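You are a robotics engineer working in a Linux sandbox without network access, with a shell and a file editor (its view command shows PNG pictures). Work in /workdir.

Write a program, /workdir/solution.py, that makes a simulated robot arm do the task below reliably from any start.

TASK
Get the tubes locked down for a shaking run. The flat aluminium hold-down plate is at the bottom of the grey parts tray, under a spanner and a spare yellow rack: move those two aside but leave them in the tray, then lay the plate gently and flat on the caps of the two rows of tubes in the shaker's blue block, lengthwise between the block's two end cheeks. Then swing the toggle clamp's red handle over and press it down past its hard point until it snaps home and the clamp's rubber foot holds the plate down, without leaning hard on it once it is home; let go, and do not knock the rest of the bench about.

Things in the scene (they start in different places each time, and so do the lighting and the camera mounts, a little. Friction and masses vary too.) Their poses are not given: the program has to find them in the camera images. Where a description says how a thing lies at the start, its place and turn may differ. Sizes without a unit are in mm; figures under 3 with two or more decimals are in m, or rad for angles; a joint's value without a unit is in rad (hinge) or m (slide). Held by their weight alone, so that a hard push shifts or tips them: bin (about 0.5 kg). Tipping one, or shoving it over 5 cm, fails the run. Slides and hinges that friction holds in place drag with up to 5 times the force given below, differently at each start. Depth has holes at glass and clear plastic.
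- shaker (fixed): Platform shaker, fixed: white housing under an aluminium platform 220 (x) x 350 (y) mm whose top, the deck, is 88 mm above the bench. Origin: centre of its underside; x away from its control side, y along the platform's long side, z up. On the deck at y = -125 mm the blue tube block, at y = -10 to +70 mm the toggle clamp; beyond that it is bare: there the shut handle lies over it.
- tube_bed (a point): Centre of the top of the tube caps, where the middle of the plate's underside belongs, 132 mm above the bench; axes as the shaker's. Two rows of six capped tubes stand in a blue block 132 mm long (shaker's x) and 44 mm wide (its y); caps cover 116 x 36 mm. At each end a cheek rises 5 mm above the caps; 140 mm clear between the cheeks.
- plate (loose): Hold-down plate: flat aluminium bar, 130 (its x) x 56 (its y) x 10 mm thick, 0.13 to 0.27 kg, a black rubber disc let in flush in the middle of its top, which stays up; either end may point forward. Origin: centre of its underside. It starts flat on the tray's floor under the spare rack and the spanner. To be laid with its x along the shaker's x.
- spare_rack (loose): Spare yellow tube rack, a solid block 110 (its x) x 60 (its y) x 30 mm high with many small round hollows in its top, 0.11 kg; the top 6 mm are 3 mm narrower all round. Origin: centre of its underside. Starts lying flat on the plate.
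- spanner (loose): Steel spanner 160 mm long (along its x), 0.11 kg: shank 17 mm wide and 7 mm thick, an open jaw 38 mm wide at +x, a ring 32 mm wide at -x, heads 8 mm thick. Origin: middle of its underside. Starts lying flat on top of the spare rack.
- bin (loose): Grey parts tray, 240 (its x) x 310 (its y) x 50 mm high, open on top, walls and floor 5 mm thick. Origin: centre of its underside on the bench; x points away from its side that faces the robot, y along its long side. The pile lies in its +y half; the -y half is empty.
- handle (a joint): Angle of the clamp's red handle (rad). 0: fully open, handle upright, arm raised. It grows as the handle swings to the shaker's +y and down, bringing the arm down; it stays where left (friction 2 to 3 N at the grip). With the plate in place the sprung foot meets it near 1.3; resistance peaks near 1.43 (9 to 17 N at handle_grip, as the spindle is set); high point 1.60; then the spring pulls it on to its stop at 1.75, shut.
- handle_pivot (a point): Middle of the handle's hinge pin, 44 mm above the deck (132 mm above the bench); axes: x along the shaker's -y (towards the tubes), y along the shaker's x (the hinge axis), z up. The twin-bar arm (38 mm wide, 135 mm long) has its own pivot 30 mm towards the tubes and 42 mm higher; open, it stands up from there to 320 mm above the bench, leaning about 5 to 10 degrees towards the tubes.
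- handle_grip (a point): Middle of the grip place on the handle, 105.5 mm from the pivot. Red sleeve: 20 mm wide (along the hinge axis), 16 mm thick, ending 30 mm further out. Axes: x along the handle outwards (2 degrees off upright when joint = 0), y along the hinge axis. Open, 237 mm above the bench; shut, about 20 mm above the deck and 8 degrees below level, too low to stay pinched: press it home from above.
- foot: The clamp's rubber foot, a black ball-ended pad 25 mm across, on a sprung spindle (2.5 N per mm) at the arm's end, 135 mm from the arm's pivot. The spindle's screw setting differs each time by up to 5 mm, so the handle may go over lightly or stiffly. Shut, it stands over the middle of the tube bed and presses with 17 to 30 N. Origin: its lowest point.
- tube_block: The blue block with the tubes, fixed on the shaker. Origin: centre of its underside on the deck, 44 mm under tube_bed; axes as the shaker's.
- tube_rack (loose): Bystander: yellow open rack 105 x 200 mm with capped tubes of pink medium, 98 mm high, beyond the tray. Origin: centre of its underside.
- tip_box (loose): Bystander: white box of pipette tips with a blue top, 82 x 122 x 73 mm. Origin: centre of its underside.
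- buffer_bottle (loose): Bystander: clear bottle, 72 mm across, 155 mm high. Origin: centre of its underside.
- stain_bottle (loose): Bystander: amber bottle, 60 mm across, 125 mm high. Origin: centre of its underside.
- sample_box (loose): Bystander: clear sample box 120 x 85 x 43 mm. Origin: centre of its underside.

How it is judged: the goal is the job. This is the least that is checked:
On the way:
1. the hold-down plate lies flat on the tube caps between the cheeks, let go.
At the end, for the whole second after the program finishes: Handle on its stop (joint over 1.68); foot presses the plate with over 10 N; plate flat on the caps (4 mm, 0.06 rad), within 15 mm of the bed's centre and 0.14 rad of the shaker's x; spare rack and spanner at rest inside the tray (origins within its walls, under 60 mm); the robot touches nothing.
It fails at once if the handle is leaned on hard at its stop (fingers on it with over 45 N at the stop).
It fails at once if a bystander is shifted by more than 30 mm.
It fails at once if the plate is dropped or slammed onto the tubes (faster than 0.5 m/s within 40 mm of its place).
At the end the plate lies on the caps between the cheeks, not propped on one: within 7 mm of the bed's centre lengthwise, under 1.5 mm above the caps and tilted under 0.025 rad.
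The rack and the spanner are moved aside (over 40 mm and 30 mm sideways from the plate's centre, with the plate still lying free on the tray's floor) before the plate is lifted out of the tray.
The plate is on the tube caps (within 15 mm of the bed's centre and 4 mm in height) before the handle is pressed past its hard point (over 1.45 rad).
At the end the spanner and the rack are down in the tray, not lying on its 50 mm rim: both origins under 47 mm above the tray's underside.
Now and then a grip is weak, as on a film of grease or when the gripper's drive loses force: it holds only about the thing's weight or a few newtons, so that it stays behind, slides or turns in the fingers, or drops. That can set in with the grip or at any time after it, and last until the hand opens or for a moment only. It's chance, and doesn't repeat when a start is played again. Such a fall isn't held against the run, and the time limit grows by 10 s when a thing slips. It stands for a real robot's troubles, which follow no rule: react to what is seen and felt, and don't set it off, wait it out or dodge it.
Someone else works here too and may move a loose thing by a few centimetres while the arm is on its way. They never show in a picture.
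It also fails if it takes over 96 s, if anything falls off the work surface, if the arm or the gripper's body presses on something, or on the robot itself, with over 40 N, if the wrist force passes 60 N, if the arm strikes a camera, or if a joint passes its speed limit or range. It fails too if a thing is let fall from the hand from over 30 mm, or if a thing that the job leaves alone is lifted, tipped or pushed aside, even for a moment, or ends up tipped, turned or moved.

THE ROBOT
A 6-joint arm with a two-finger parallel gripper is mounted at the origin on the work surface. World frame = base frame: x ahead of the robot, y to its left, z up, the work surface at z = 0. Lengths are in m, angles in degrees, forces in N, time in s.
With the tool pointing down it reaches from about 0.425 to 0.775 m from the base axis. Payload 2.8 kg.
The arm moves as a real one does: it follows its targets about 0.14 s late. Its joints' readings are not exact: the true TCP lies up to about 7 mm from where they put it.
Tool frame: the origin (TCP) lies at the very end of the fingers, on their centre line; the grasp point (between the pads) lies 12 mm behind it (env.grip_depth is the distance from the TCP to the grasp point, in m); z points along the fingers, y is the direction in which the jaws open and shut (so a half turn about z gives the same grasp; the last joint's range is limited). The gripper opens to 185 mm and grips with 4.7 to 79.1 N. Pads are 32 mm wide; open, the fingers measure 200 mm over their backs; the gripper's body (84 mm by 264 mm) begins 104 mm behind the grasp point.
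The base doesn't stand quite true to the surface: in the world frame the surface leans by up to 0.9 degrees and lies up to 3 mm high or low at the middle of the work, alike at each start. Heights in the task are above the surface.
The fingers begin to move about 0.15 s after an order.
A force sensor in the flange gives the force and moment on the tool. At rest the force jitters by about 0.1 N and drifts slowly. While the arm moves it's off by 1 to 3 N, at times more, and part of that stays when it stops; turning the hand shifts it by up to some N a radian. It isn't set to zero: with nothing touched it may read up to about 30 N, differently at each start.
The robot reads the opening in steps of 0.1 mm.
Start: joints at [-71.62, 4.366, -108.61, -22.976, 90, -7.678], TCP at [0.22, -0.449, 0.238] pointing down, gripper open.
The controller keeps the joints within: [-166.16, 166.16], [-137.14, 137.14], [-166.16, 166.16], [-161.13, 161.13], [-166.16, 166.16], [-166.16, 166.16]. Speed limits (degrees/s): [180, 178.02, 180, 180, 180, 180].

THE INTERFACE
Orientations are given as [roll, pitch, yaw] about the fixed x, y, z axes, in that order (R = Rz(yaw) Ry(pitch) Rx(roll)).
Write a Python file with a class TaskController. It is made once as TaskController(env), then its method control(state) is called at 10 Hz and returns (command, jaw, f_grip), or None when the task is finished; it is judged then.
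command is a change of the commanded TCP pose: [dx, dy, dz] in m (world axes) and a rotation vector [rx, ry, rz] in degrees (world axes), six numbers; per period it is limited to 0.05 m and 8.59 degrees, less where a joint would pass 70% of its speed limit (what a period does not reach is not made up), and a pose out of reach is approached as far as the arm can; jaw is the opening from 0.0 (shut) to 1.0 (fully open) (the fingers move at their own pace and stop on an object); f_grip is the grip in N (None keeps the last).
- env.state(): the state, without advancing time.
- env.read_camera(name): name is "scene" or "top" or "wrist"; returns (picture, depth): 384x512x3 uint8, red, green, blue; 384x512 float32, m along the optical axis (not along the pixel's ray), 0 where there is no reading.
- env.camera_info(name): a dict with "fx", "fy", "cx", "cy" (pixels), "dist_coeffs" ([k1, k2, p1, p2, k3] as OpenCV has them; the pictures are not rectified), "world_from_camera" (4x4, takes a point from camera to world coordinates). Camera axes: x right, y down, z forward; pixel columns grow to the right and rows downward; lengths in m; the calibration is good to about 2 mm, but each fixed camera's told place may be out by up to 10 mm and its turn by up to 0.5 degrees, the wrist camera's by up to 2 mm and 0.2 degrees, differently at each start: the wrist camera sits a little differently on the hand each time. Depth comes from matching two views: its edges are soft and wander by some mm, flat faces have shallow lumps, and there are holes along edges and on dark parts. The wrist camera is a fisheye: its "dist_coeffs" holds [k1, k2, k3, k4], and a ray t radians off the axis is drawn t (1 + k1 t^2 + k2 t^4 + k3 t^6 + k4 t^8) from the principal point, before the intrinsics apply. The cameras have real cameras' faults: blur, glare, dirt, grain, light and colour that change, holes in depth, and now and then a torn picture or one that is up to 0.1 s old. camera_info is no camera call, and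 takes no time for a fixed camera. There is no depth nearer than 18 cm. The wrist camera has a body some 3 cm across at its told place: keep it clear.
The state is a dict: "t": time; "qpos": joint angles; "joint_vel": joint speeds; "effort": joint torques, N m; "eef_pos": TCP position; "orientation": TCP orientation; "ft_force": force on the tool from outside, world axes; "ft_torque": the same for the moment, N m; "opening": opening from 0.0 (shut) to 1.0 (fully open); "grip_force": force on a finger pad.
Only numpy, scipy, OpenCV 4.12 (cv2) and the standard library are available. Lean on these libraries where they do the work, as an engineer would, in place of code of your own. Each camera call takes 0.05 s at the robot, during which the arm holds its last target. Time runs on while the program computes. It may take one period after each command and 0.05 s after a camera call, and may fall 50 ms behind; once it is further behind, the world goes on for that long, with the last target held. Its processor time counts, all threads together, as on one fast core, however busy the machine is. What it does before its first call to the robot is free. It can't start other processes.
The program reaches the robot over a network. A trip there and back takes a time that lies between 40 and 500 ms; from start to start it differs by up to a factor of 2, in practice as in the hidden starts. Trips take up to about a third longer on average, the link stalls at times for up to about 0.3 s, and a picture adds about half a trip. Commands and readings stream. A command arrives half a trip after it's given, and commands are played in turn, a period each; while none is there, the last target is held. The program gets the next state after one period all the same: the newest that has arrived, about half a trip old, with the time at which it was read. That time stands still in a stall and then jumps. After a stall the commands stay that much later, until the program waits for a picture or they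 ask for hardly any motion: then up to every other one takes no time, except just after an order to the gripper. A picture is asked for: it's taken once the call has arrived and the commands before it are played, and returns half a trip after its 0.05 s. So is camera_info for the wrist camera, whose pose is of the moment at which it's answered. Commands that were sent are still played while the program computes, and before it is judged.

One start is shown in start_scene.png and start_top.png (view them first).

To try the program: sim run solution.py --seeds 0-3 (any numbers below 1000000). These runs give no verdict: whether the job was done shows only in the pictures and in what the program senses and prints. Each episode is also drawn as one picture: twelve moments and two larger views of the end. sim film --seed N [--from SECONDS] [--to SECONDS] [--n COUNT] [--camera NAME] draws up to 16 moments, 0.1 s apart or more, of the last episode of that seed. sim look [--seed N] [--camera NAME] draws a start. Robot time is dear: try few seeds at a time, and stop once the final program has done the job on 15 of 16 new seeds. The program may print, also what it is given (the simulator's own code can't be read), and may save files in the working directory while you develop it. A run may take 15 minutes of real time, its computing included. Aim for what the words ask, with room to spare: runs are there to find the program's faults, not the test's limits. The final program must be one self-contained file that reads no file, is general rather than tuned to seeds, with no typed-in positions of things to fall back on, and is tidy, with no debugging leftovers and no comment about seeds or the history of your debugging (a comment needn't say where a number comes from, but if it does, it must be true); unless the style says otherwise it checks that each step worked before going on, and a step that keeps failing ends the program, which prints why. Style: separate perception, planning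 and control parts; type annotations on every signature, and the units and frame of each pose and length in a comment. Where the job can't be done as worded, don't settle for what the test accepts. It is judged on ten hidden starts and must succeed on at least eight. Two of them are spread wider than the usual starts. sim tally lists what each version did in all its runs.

```bash
cd /workdir; ls -la; sim --help; nproc; python3 --version
```

View /workdir/start_scene.png

View /workdir/start_top.png

```text
total 508
drwxr-xr-x  3 agent agent   4096 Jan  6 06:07 .
drwxr-xr-x 23 root  root    4096 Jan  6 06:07 ..
drwxr-xr-x  2 agent agent   4096 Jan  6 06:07 pics
-rw-r--r--  1 agent agent 213401 Jan  1  1970 start_scene.png
-rw-r--r--  1 agent agent 287607 Jan  1  1970 start_top.png
usage: sim [-h] {run,look,film,tally} ...

positional arguments:
  {run,look,film,tally}

options:
  -h, --help            show this help message and exit
4
Python 3.13.15
```

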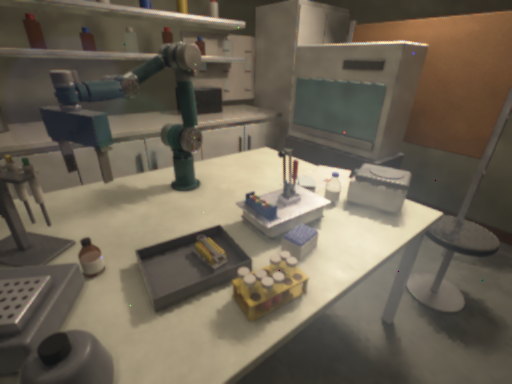

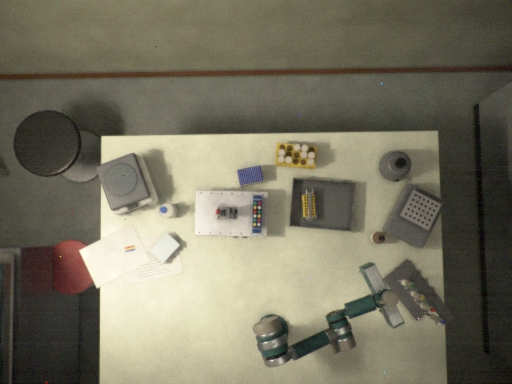

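```bash
cd /workdir; for c in run look film tally; do sim $c --help; done; ls pics; python3 -c "import numpy, scipy, cv2; print(numpy.__version__, scipy.__version__, cv2.__version__)"; python3 -c "import matplotlib"; which sim
```

```bash
cd /workdir; for s in 1 2 3 4; do sim look --seed $s --camera top; done; sim look --seed 1 --camera wrist; ls pics
```

```text
usage: sim run [-h] [--seeds SEEDS] [--film] program

positional arguments:
  program

options:
  -h, --help     show this help message and exit
  --seeds SEEDS
  --film
usage: sim look [-h] [--seed SEED] [--camera CAMERA]

options:
  -h, --help       show this help message and exit
  --seed SEED
  --camera CAMERA
usage: sim film [-h] [--seed SEED] [--from START] [--to STOP] [--n N]
                [--camera CAMERA]

options:
  -h, --help       show this help message and exit
  --seed SEED
  --from START
  --to STOP
  --n N
  --camera CAMERA
usage: sim tally [-h] [program]

positional arguments:
  program

options:
  -h, --help  show this help message and exit
2.3.5 1.16.1 4.12.0
/bin/sim
Traceback (most recent call last):
  File "<string>", line 1, in <module>
    import matplotlib
ModuleNotFoundError: No module named 'matplotlib'
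```

```text
picture: /workdir/pics/look_1.png
picture: /workdir/pics/look_2.png
picture: /workdir/pics/look_3.png
picture: /workdir/pics/look_4.png
picture: /workdir/pics/look_5.png
look_1.png
look_2.png
look_3.png
look_4.png
look_5.png
```

```bash
cd /workdir; python3 -c "
import cv2,numpy as np
im=[cv2.imread(f'pics/look_{i}.png') for i in range(1,6)]
print([i.shape for i in im])
cv2.imwrite('m.png',np.vstack([np.hstack(im[:2]),np.hstack(im[2:4])]))"
```

View /workdir/m.png

View /workdir/pics/look_5.png

```text
[(384, 512, 3), (384, 512, 3), (384, 512, 3), (384, 512, 3), (384, 512, 3)]
```

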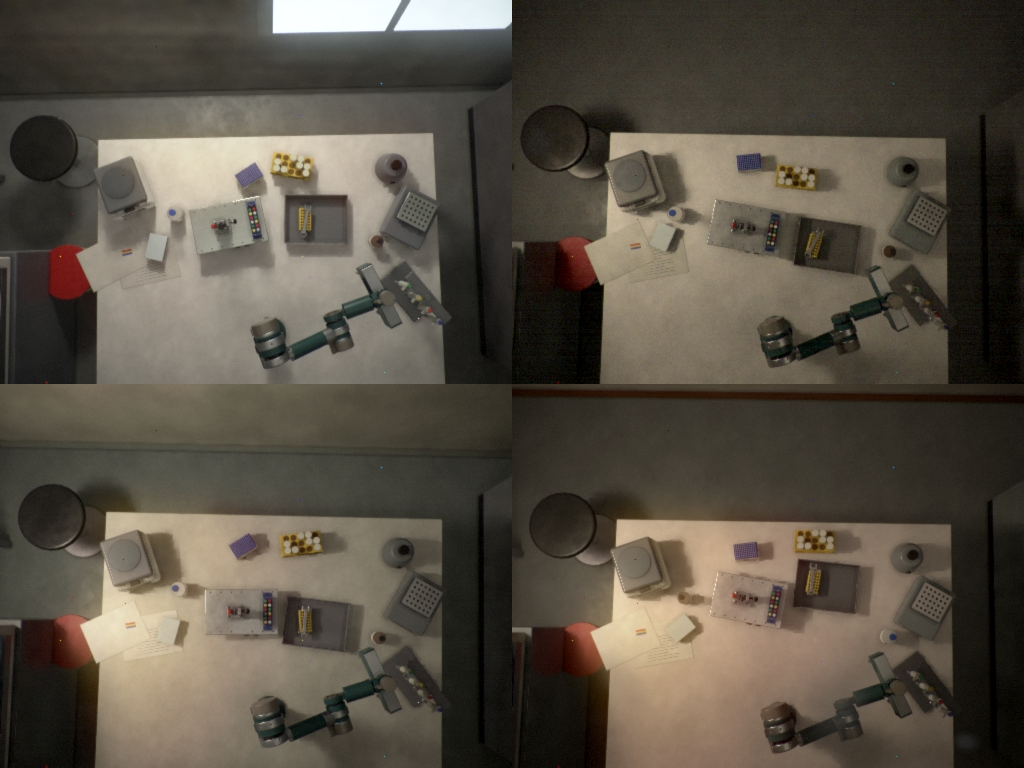

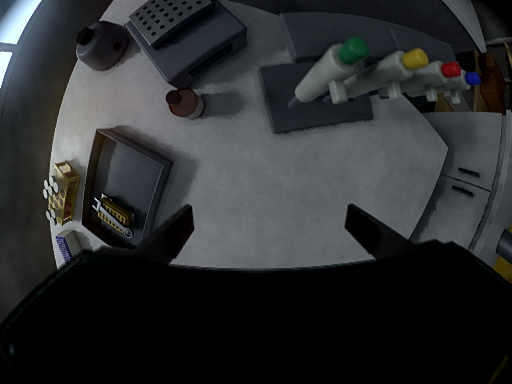

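```bash
mkdir -p /workdir/dev /workdir/data; cd /workdir; cat > dev/probe0.py <<'E'
import numpy as np, pickle, time
np.set_printoptions(precision=4,suppress=True)
class TaskController:
    def __init__(s,env):
        s.env=env; s.n=0
        print(env.state(), env.grip_depth, [a for a in dir(env) if not a.startswith('_')])
        d={}
        for c in ('scene','top','wrist'):
            i=env.camera_info(c); print(c,i, env.state()['t'])
            d[c]=(i,)+tuple(env.read_camera(c)); print(env.state()['t'])
        pickle.dump(d,open('/workdir/data/p0.pkl','wb'))
    def control(s,st):
        s.n+=1
        print(st['t'],st['eef_pos'],st['orientation'],st['opening'],st['ft_force'])
        if s.n>25: return None
        return ([0,0,0.02 if s.n<6 else 0,0,0,0],1.0 if s.n<8 else 0.3,None)
E
sim run dev/probe0.py --seeds 0
```

```text
seed 0: ran (4.41 s)
  peaks (forces smoothed over 0.04 s; joint_speed as a share of its limit): {'wrist_N': 2.08, 'joint_speed': 0.22}
  printed:
    {'t': 0.0, 'qpos': array([ -71.6195,    4.3975, -108.6583,  -22.9453,   90.0005,   -7.6779]), 'joint_vel': array([ 0.029 , -0.004 , -0.0426, -0.0776, -0.0367,  0.0097]), 'effort': array([ -0.1026, -20.5112,  23.6574,  -5.4191,  -0.0208,   0.0134]), 'eef_pos': array([ 0.2195, -0.4487,  0.2377]), 'orientation': array([-179.9848,    0.1095,  -63.9417]), 'ft_force': array([ 2.5774,  4.5209, -7.5448]), 'ft_torque': array([ 0.139 , -0.018 ,  0.0376]), 'grip_force': 0.0, 'opening': 0.9996749376963918} 0.0115 ['IKError', 'camera_info', 'grip_depth', 'read_camera', 'state']
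    scene {'fx': 265.7422222222222, 'fy': 265.7422222222222, 'cx': 255.5, 'cy': 191.5, 'dist_coeffs': array([ 0.001 , -0.0002,  0.    ,  0.    ,  0.    ]), 'world_from_camera': array([[ 0.6407,  0.3818, -0.6661,  1.2495],
           [ 0.7677, -0.309 ,  0.5613, -0.5403],
           [ 0.0085, -0.871 , -0.4911,  0.657 ],
           [ 0.    ,  0.    ,  0.    ,  1.    ]])} 0.0
    0.1167
    top {'fx': 484.05333333333334, 'fy': 484.05333333333334, 'cx': 268.94, 'cy': 202.91333333333333, 'dist_coeffs': array([-0.0024,  0.    ,  0.    ,  0.    ,  0.    ]), 'world_from_camera': array([[-0.0102, -0.9967,  0.0802,  0.4454],
           [-0.9999,  0.0102, -0.001 , -0.0122],
           [ 0.0002, -0.0802, -0.9968,  2.3926],
           [ 0.    ,  0.    ,  0.    ,  1.    ]])} 0.1167
    0.2417
    wrist {'fx': 197.62560000000002, 'fy': 197.7024, 'cx': 255.1352, 'cy': 193.04240000000001, 'dist_coeffs': array([-0.0224,  0.0043, -0.0032,  0.0003]), 'world_from_camera': array([[-0.8983, -0.4255, -0.1096,  0.2733],
           [-0.4394,  0.8696,  0.2251, -0.5125],
           [-0.0004,  0.2503, -0.9682,  0.4477],
           [ 0.    ,  0.    ,  0.    ,  1.    ]])} 0.3667
    0.5
    0.5 [ 0.2196 -0.449   0.2381] [-179.9918    0.058   -63.9416] 0.9996749376963918 [ 2.5342  4.3265 -7.7004]
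    0.5917 [ 0.2196 -0.4491  0.2382] [-179.9924    0.0538  -63.9418] 0.9996749376963918 [ 2.1405  5.067  -8.6516]
    0.7 [ 0.2193 -0.4481  0.2424] [-179.9399    0.4439  -63.9418] 0.9996749376963918 [  1.5534   4.742  -10.2734]
    0.8 [ 0.2196 -0.449   0.2585] [-179.9549    0.3311  -63.9416] 0.9996749376963918 [ 1.8739  5.2271 -8.5767]
    0.9 [ 0.2201 -0.4505  0.275 ] [179.9952  -0.0386 -63.9417] 0.9996749376963918 [ 2.1675  4.2072 -8.0074]
    1.0 [ 0.2198 -0.4495  0.2896] [-179.9725    0.2001  -63.9417] 0.9996749376963918 [ 2.6305  5.0221 -9.5165]
    1.1 [ 0.2199 -0.4499  0.3087] [-179.9782    0.1581  -63.9419] 0.9996749376963918 [ 2.5038  4.5951 -8.4611]
    1.1917 [ 0.2203 -0.4509  0.3266] [179.9868  -0.101  -63.9417] 0.9996749376963918 [ 2.6833  4.6613 -6.2927]
    1.3 [ 0.2204 -0.4514  0.3368] [179.9605  -0.297  -63.9418] 0.9996749376963918 [ 1.9512  4.1633 -6.2411]
    1.4 [ 0.2198 -0.4497  0.3368] [-179.9948    0.0347  -63.9418] 0.9996749376963918 [ 2.4465  5.2525 -8.3269]
    1.5 [ 0.2196 -0.449   0.3367] [-179.9795    0.1482  -63.942 ] 0.9837468848195904 [ 2.4224  4.8928 -8.0255]
    1.6 [ 0.2196 -0.4491  0.3374] [-179.9866    0.0977  -63.942 ] 0.8980387907682306 [ 2.4209  5.1453 -8.0171]
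    1.6917 [ 0.2196 -0.4491  0.3379] [-179.9927    0.053   -63.942 ] 0.8062628670495178 [ 2.6077  4.8269 -8.1935]
    1.8 [ 0.2196 -0.4491  0.3382] [-179.9957    0.0285  -63.9419] 0.6962834543287464 [ 2.7482  4.8889 -8.1317]
    1.9 [ 0.2197 -0.4491  0.3383] [-179.9971    0.0176  -63.942 ] 0.5946473074005851 [ 2.8866  5.057  -8.168 ]
    2.0 [ 0.2197 -0.4491  0.3384] [-179.998     0.01    -63.9419] 0.4922526817640048 [ 2.8078  4.7437 -8.0195]
    2.1 [ 0.2197 -0.4492  0.3384] [-179.9988    0.0058  -63.9421] 0.3906165348358435 [ 2.8124  4.8656 -8.2451]
    2.2 [ 0.2197 -0.4492  0.3385] [-179.999     0.0032  -63.9417] 0.31401018528551305 [ 2.6415  4.993  -8.3567]
    2.2917 [ 0.2197 -0.4492  0.3385] [-179.9992    0.0021  -63.9418] 0.3018745259508072 [ 2.5457  5.2221 -8.4495]
    2.3917 [ 0.2197 -0.4492  0.3385] [-179.9994    0.0013  -63.9419] 0.300357568533969 [ 2.9046  4.9449 -8.6363]
    2.4917 [ 0.2197 -0.4492  0.3385] [-179.9995    0.0007  -63.9416] 0.300357568533969 [ 2.76    4.802  -8.4689]
    2.6 [ 0.2197 -0.4492  0.3385] [-179.9995    0.0005  -63.942 ] 0.300357568533969 [ 2.7164  5.0843 -8.2019]
    2.7 [ 0.2197 -0.4492  0.3385] [-179.9995    0.0003  -63.9418] 0.300357568533969 [ 2.8592  5.1527 -8.3912]
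    2.8 [ 0.2197 -0.4492  0.3385] [-179.9995    0.0003  -63.9419] 0.300357568533969 [ 2.9376  4.9759 -8.336 ]
    2.9 [ 0.2197 -0.4492  0.3385] [-179.9994   -0.      -63.9418] 0.300357568533969 [ 2.977   4.8878 -8.37  ]
    3.0 [ 0.2197 -0.4492  0.3385] [-179.9995    0.      -63.942 ] 0.300357568533969 [ 2.8438  4.6925 -8.3802]
seed 0 drawn, picture: /workdir/pics/film_1_0.png
1 run
```

```bash
cd /workdir; cat > dev/v0.py <<'E'
import pickle,cv2,numpy as np
d=pickle.load(open('data/p0.pkl','rb'))
out=[]
for c in ('top','scene'):
    i,rgb,D=d[c]
    v,u=np.mgrid[:384,:512]
    P=np.stack([(u-i['cx'])/i['fx']*D,(v-i['cy'])/i['fy']*D,D],-1)
    T=i['world_from_camera']; W=P@T[:3,:3].T+T[:3,3]
    h=cv2.applyColorMap(np.clip((W[...,2]+0.03)/0.2*255,0,255).astype('u1'),cv2.COLORMAP_TURBO); h[D==0]=0
    sl=np.s_[120:270,160:390] if c=='top' else np.s_[140:340,110:340]
    out.append(np.hstack([cv2.resize(x[sl],None,fx=3.4,fy=3.4,interpolation=cv2.INTER_NEAREST) for x in (rgb[...,::-1],h)]))
cv2.imwrite('m.png',np.vstack(out))
E
python3 dev/v0.py
```

View /workdir/m.png

View /workdir/pics/film_1_0.png

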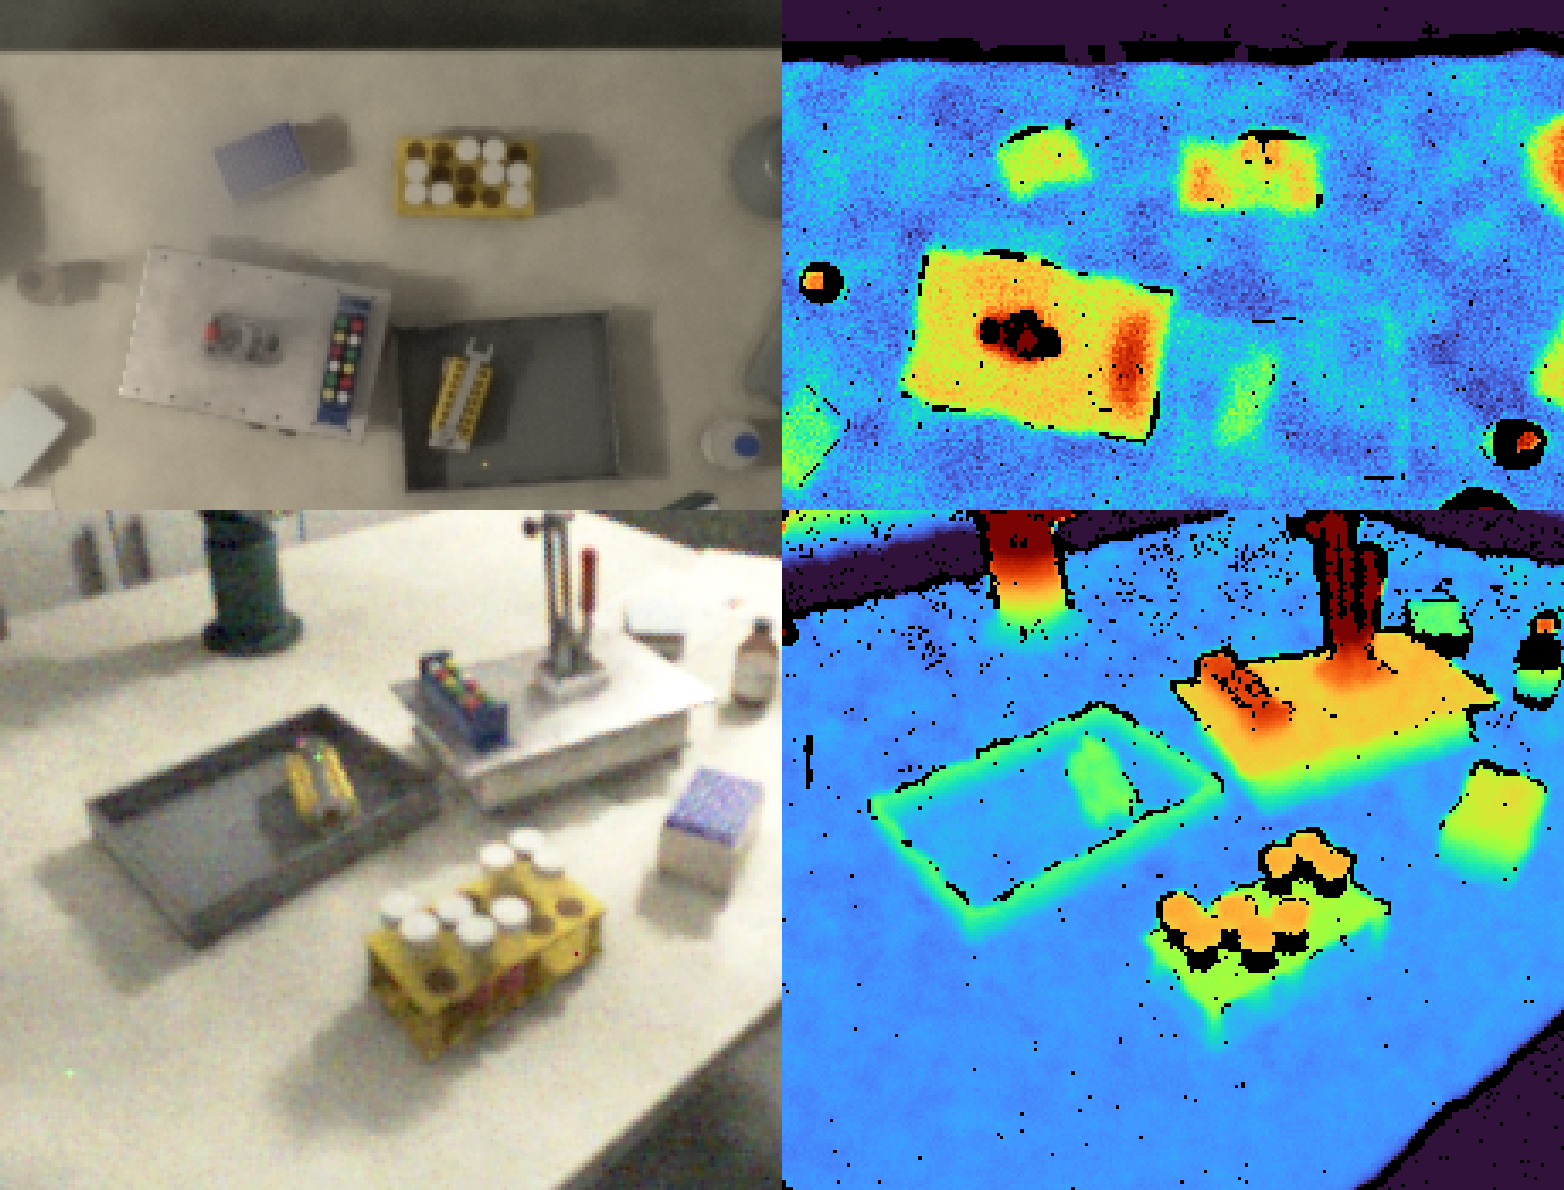

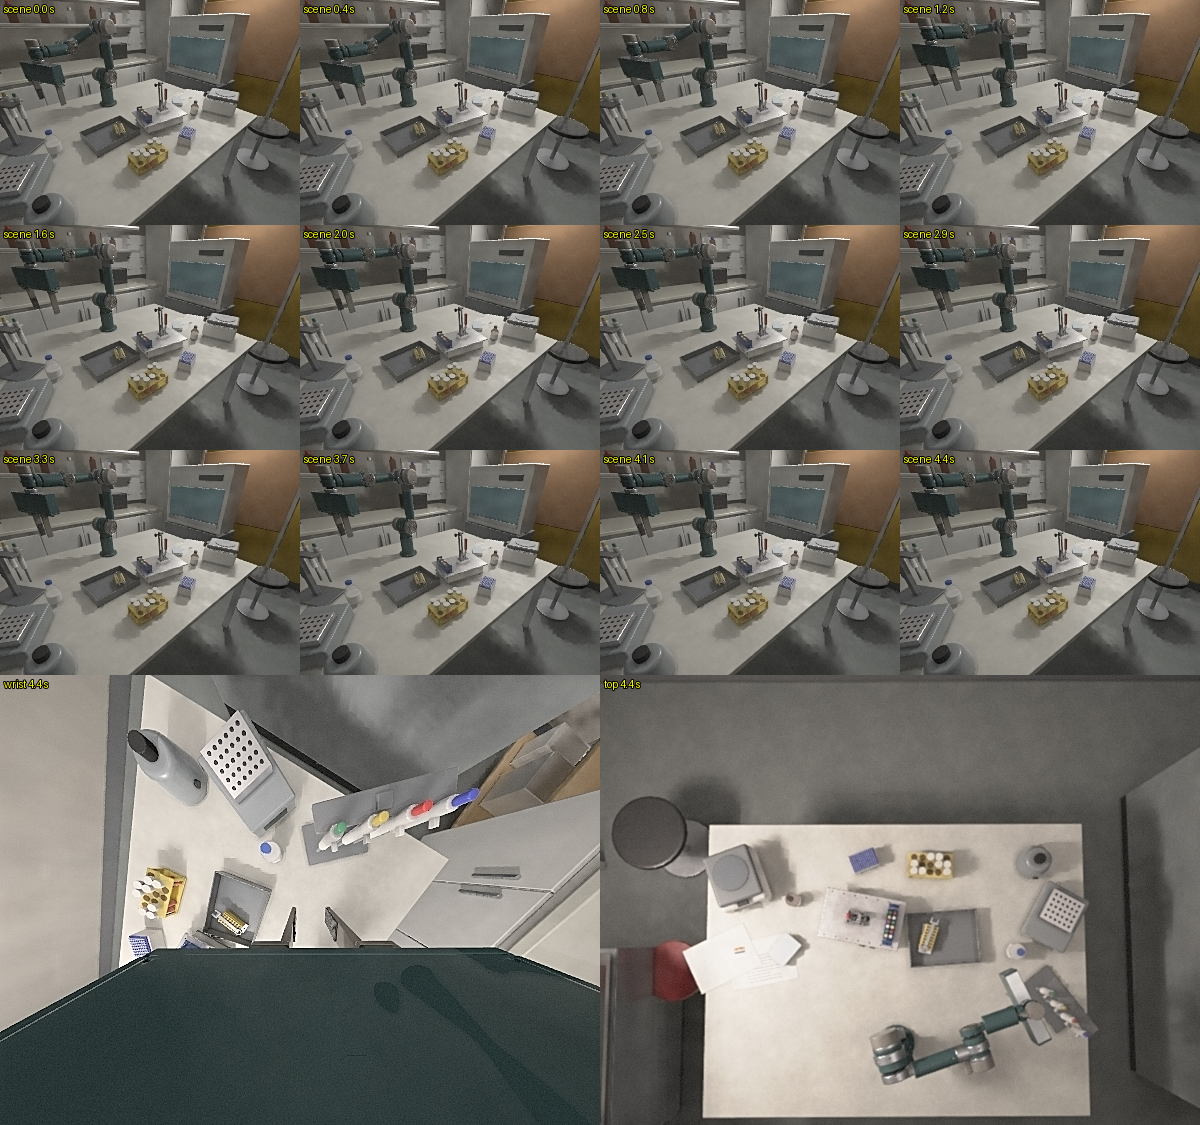

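```bash
cd /workdir; cat > dev/probe1.py <<'E'
import numpy as np, pickle, time, cv2
from scipy.spatial.transform import Rotation as Ro
np.set_printoptions(precision=4,suppress=True)
def down(yaw,pitch=0): return Ro.from_euler('z',yaw,degrees=True)*Ro.from_euler('y',pitch,degrees=True)*Ro.from_euler('x',180,degrees=True)
class TaskController:
    def __init__(s,env):
        s.env=env; s.st=env.state(); s.p=np.array(s.st['eef_pos']); s.R=Ro.from_euler('xyz',s.st['orientation'],degrees=True)
        s.jaw=1.0; s.g=s.run(); s.d=[]
    def snap(s,c):
        i=s.env.camera_info(c); s.d.append((c,i)+tuple(s.env.read_camera(c))+(s.env.state(),)); return s.d[-1]
    def move(s,p,R,v=0.3,w=60):
        p=np.array(p); p0=s.p.copy(); R0=s.R; rv=(R*R0.inv()).as_rotvec()
        n=int(max(np.linalg.norm(p-p0)/v,np.degrees(np.linalg.norm(rv))/w)*15)+2
        for k in range(1,n+1):
            a=k/n; a=a*a*(3-2*a); q=p0+a*(p-p0); Q=Ro.from_rotvec(a*rv)*R0
            c=np.r_[q-s.p,(Q*s.R.inv()).as_rotvec(degrees=True)]; s.p=q; s.R=Q; yield c
        for k in range(5): yield np.zeros(6)
        print(round(s.st['t'],2),p,s.st['eef_pos']-p,s.st['qpos'],s.st['ft_force'])
    def run(s):
        s.snap('scene'); _,i,rgb,D,_=s.snap('top')
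        v,u=np.mgrid[:384,:512]
        P=np.stack([(u-i['cx'])/i['fx']*D,(v-i['cy'])/i['fy']*D,D],-1); T=i['world_from_camera']; W=P@T[:3,:3].T+T[:3,3]
        m=(D>0)&(W[...,2]>0.06)&(W[...,0]>0.3)&(abs(W[...,1]-0.15)<0.35)
        n,l,stt,_=cv2.connectedComponentsWithStats(cv2.morphologyEx(m.astype('u1'),cv2.MORPH_OPEN,np.ones((5,5))))
        k=1+np.argmax(stt[1:,4]); (cx,cy),(a,b),ang=cv2.minAreaRect((W[l==k][:,:2]*1000).astype('f4'))
        yaw=(ang+45)%90-45; c=np.array([cx,cy])/1000; print('shaker',c,yaw,a,b)
        ex=np.array([np.cos(np.radians(yaw)),np.sin(np.radians(yaw))]); ey=np.array([-ex[1],ex[0]])
        f=rgb.astype(float); m=(D>0)&(W[...,0]<0.72)&(W[...,0]>0.4)&(W[...,1]<c[1]-0.2)&(W[...,1]>-0.3)&(W[...,2]<0.07)&(f[...,2]<0.5*f[...,1])
        pile=np.median(W[m][:,:2],0); print('pile',pile)
        yield from s.move([0.35,-0.3,0.3],down(-30))
        yield from s.move([*(pile+[-0.05,-0.05]),0.2],down(0)); s.snap('wrist')
        yield from s.move([*(pile+[-0.02,0]),0.10],down(0)); s.snap('wrist');s.snap('wrist')
        yield from s.move([*(pile+[-0.02,0]),0.12],down(-90)); s.snap('wrist')
        bed=c-0.125*ey
        yield from s.move([*(pile+[-0.02,0]),0.25],down(yaw-90)); s.snap('wrist')
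        yield from s.move([*(bed-0.03*ey),0.18],down(yaw-90)); s.snap('wrist'); s.snap('scene')
        yield from s.move([*(bed-0.03*ey),0.36],down(yaw-90))
        yield from s.move([*(c-0.05*ex),0.36],down(yaw)); s.snap('wrist')
        yield from s.move([*(c+0.1*ey),0.36],down(yaw+90)); s.snap('wrist')
        yield from s.move([*(c+0.1*ey),0.25],down(yaw+90)); s.snap('wrist'); s.jaw=0
        yield from s.move([*(c+0.12*ey),0.15],down(yaw+90),0.1); s.snap('wrist'); s.snap('scene')
        pickle.dump(s.d,open('/workdir/data/p1_%d.pkl'%(c[0]*1000),'wb'))
    def control(s,st):
        s.st=st
        c=next(s.g,None)
        return None if c is None else (c,s.jaw,None)
E
sim run dev/probe1.py --seeds 0-1; ls data
```

```text
seed 0: ran (24.99 s)
  peaks (forces smoothed over 0.04 s; joint_speed as a share of its limit): {'wrist_N': 1.88, 'joint_speed': 0.31}
  printed:
    shaker [0.5516 0.151 ] -9.361610412597656 350.0197448730469 228.66867065429688
    pile [ 0.4631 -0.1474]
    1.95 [ 0.35 -0.3   0.3 ] [-0.0003 -0.0007  0.0006] [ -49.0265   -4.7308 -104.355    -9.7123   90.0004  -18.9659] [-0.9308  4.3438 -8.1356]
    3.35 [ 0.4131 -0.1974  0.2   ] [ 0.0003 -0.001   0.0019] [ -34.0372    0.7338 -121.1829  -32.1343   90.032   -33.9883] [-4.0903  1.6273 -7.243 ]
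    4.8 [ 0.4431 -0.1474  0.1   ] [ 0.0007 -0.0008  0.0017] [ -26.7091   15.8086 -131.3701  -57.4029   90.0562  -26.7297] [-4.349   2.1389 -7.8296]
    8.1 [ 0.4431 -0.1474  0.12  ] [ 0.     -0.0002  0.0005] [ -26.5945   12.5566 -129.4639  -52.0302   89.9117   63.3918] [ 5.5615  4.0206 -7.8112]
    9.59 [ 0.4431 -0.1474  0.25  ] [-0.0001 -0.0003  0.0002] [ -26.5943   -1.5467 -112.0839  -20.4964   89.8937   72.7547] [ 6.1115  2.5905 -8.0036]
    11.4 [ 0.5263 -0.002   0.18  ] [ 0.     -0.001   0.0011] [  -7.5459   12.9251 -111.6712  -34.6071   89.8713   91.8627] [ 5.0513  2.3368 -7.9724]
    13.34 [ 0.5263 -0.002   0.36  ] [ 0.0002 -0.0005  0.0002] [ -7.4933   5.2292 -81.8697   2.9653  89.8714  91.8658] [ 5.7503  2.6606 -7.909 ]
    16.24 [0.5022 0.1591 0.36  ] [-0.0001 -0.0007  0.0008] [ 10.2508   5.1288 -81.9627   2.8391  89.9429  19.6347] [-3.6802  2.9843 -7.588 ]
    19.41 [0.5678 0.2496 0.36  ] [ 0.0003 -0.0004  0.001 ] [ 17.4589  20.7136 -61.776    7.4012  90.0926 -63.1732] [-3.6062 -6.4092 -7.8041]
    20.82 [0.5678 0.2496 0.25  ] [ 0.0005 -0.0004  0.0017] [ 17.459   21.8752 -82.8334 -14.8401  90.0927 -63.1785] [-3.3859 -6.2219 -7.4779]
    23.24 [0.5711 0.2694 0.15  ] [ 0.0002 -0.0004  0.0011] [ 19.0913  29.8158 -92.646  -32.5512  90.0927 -61.5463] [-3.7974 -6.899  -7.2163]
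seed 1: stopped at 26.56 s: the arm or the gripper's body pressed on something with over 40 N (arm wrist1 on clamp_arm c4) (26.56 s)
  peaks (forces smoothed over 0.04 s; joint_speed as a share of its limit): {'wrist_N': 45.8, 'joint_speed': 0.68}
  printed:
    shaker [1.418  0.1498] -1.88177490234375 699.7496337890625 42.596160888671875
    pile [ 0.5427 -0.1454]
    2.02 [ 0.35 -0.3   0.3 ] [-0.0003 -0.0007  0.0006] [ -49.026    -4.7321 -104.3526   -9.7107   90.0002  -18.9676] [ 1.6702 -2.3888 -1.895 ]
    3.71 [ 0.4927 -0.1954  0.2   ] [-0.0002 -0.0007  0.0011] [ -28.9713   11.596  -108.6568  -30.3769   90.0341  -28.9256] [ 2.5604  0.3976 -2.5997]
    5.19 [ 0.5227 -0.1454  0.1   ] [ 0.001  -0.001   0.0021] [ -22.6909   24.316  -116.2925  -50.8749   90.0342  -22.7072] [ 2.2584 -0.2738 -1.1757]
    8.62 [ 0.5227 -0.1454  0.12  ] [-0.     -0.0002  0.0004] [ -22.5979   21.8215 -114.7179  -46.5361   89.9218   67.3929] [-1.149  -5.1321 -2.013 ]
    10.19 [ 0.5227 -0.1454  0.25  ] [-0.0001 -0.0003  0.0003] [-22.598   10.1755 -99.133  -19.2837  89.8951  69.2808] [-0.8773 -5.0638 -2.0783]
    15.66 [ 1.413  -0.0051  0.18  ] [-0.5098  0.0315 -0.0895] [-2.5528 84.9214  0.693  -5.4002 89.9592 89.3088] [-13.4601 -10.1275  42.0746]
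    17.71 [ 1.413  -0.0051  0.36  ] [-0.5456  0.0333 -0.1159] [-2.5991 70.3686 -0.0132  8.8179 90.1483 89.2355] [-1.718  -4.695  -2.5386]
    20.61 [1.3681 0.1515 0.36  ] [-0.5629  0.0304 -0.1217] [  4.311   67.8888  -0.0621  19.9629 101.135    6.4768] [ 2.4806 -1.4803 -1.987 ]
    23.78 [1.4213 0.2498 0.36  ] [-0.6781  0.0082 -0.1676] [ 11.4739  69.208    0.0376  27.2457  97.8423 -76.4053] [-1.6144  3.188  -1.2562]
    25.27 [1.4213 0.2498 0.25  ] [-0.6783  0.0081 -0.1679] [ 11.4738  63.5623 -35.6089  -2.6784  97.8178 -76.4125] [-1.9656  3.1868 -0.7018]
seed 0 drawn, picture: /workdir/pics/film_3_0.png
seed 1 drawn, picture: /workdir/pics/film_3_1.png
2 run
p0.pkl
p1_551.pkl
```

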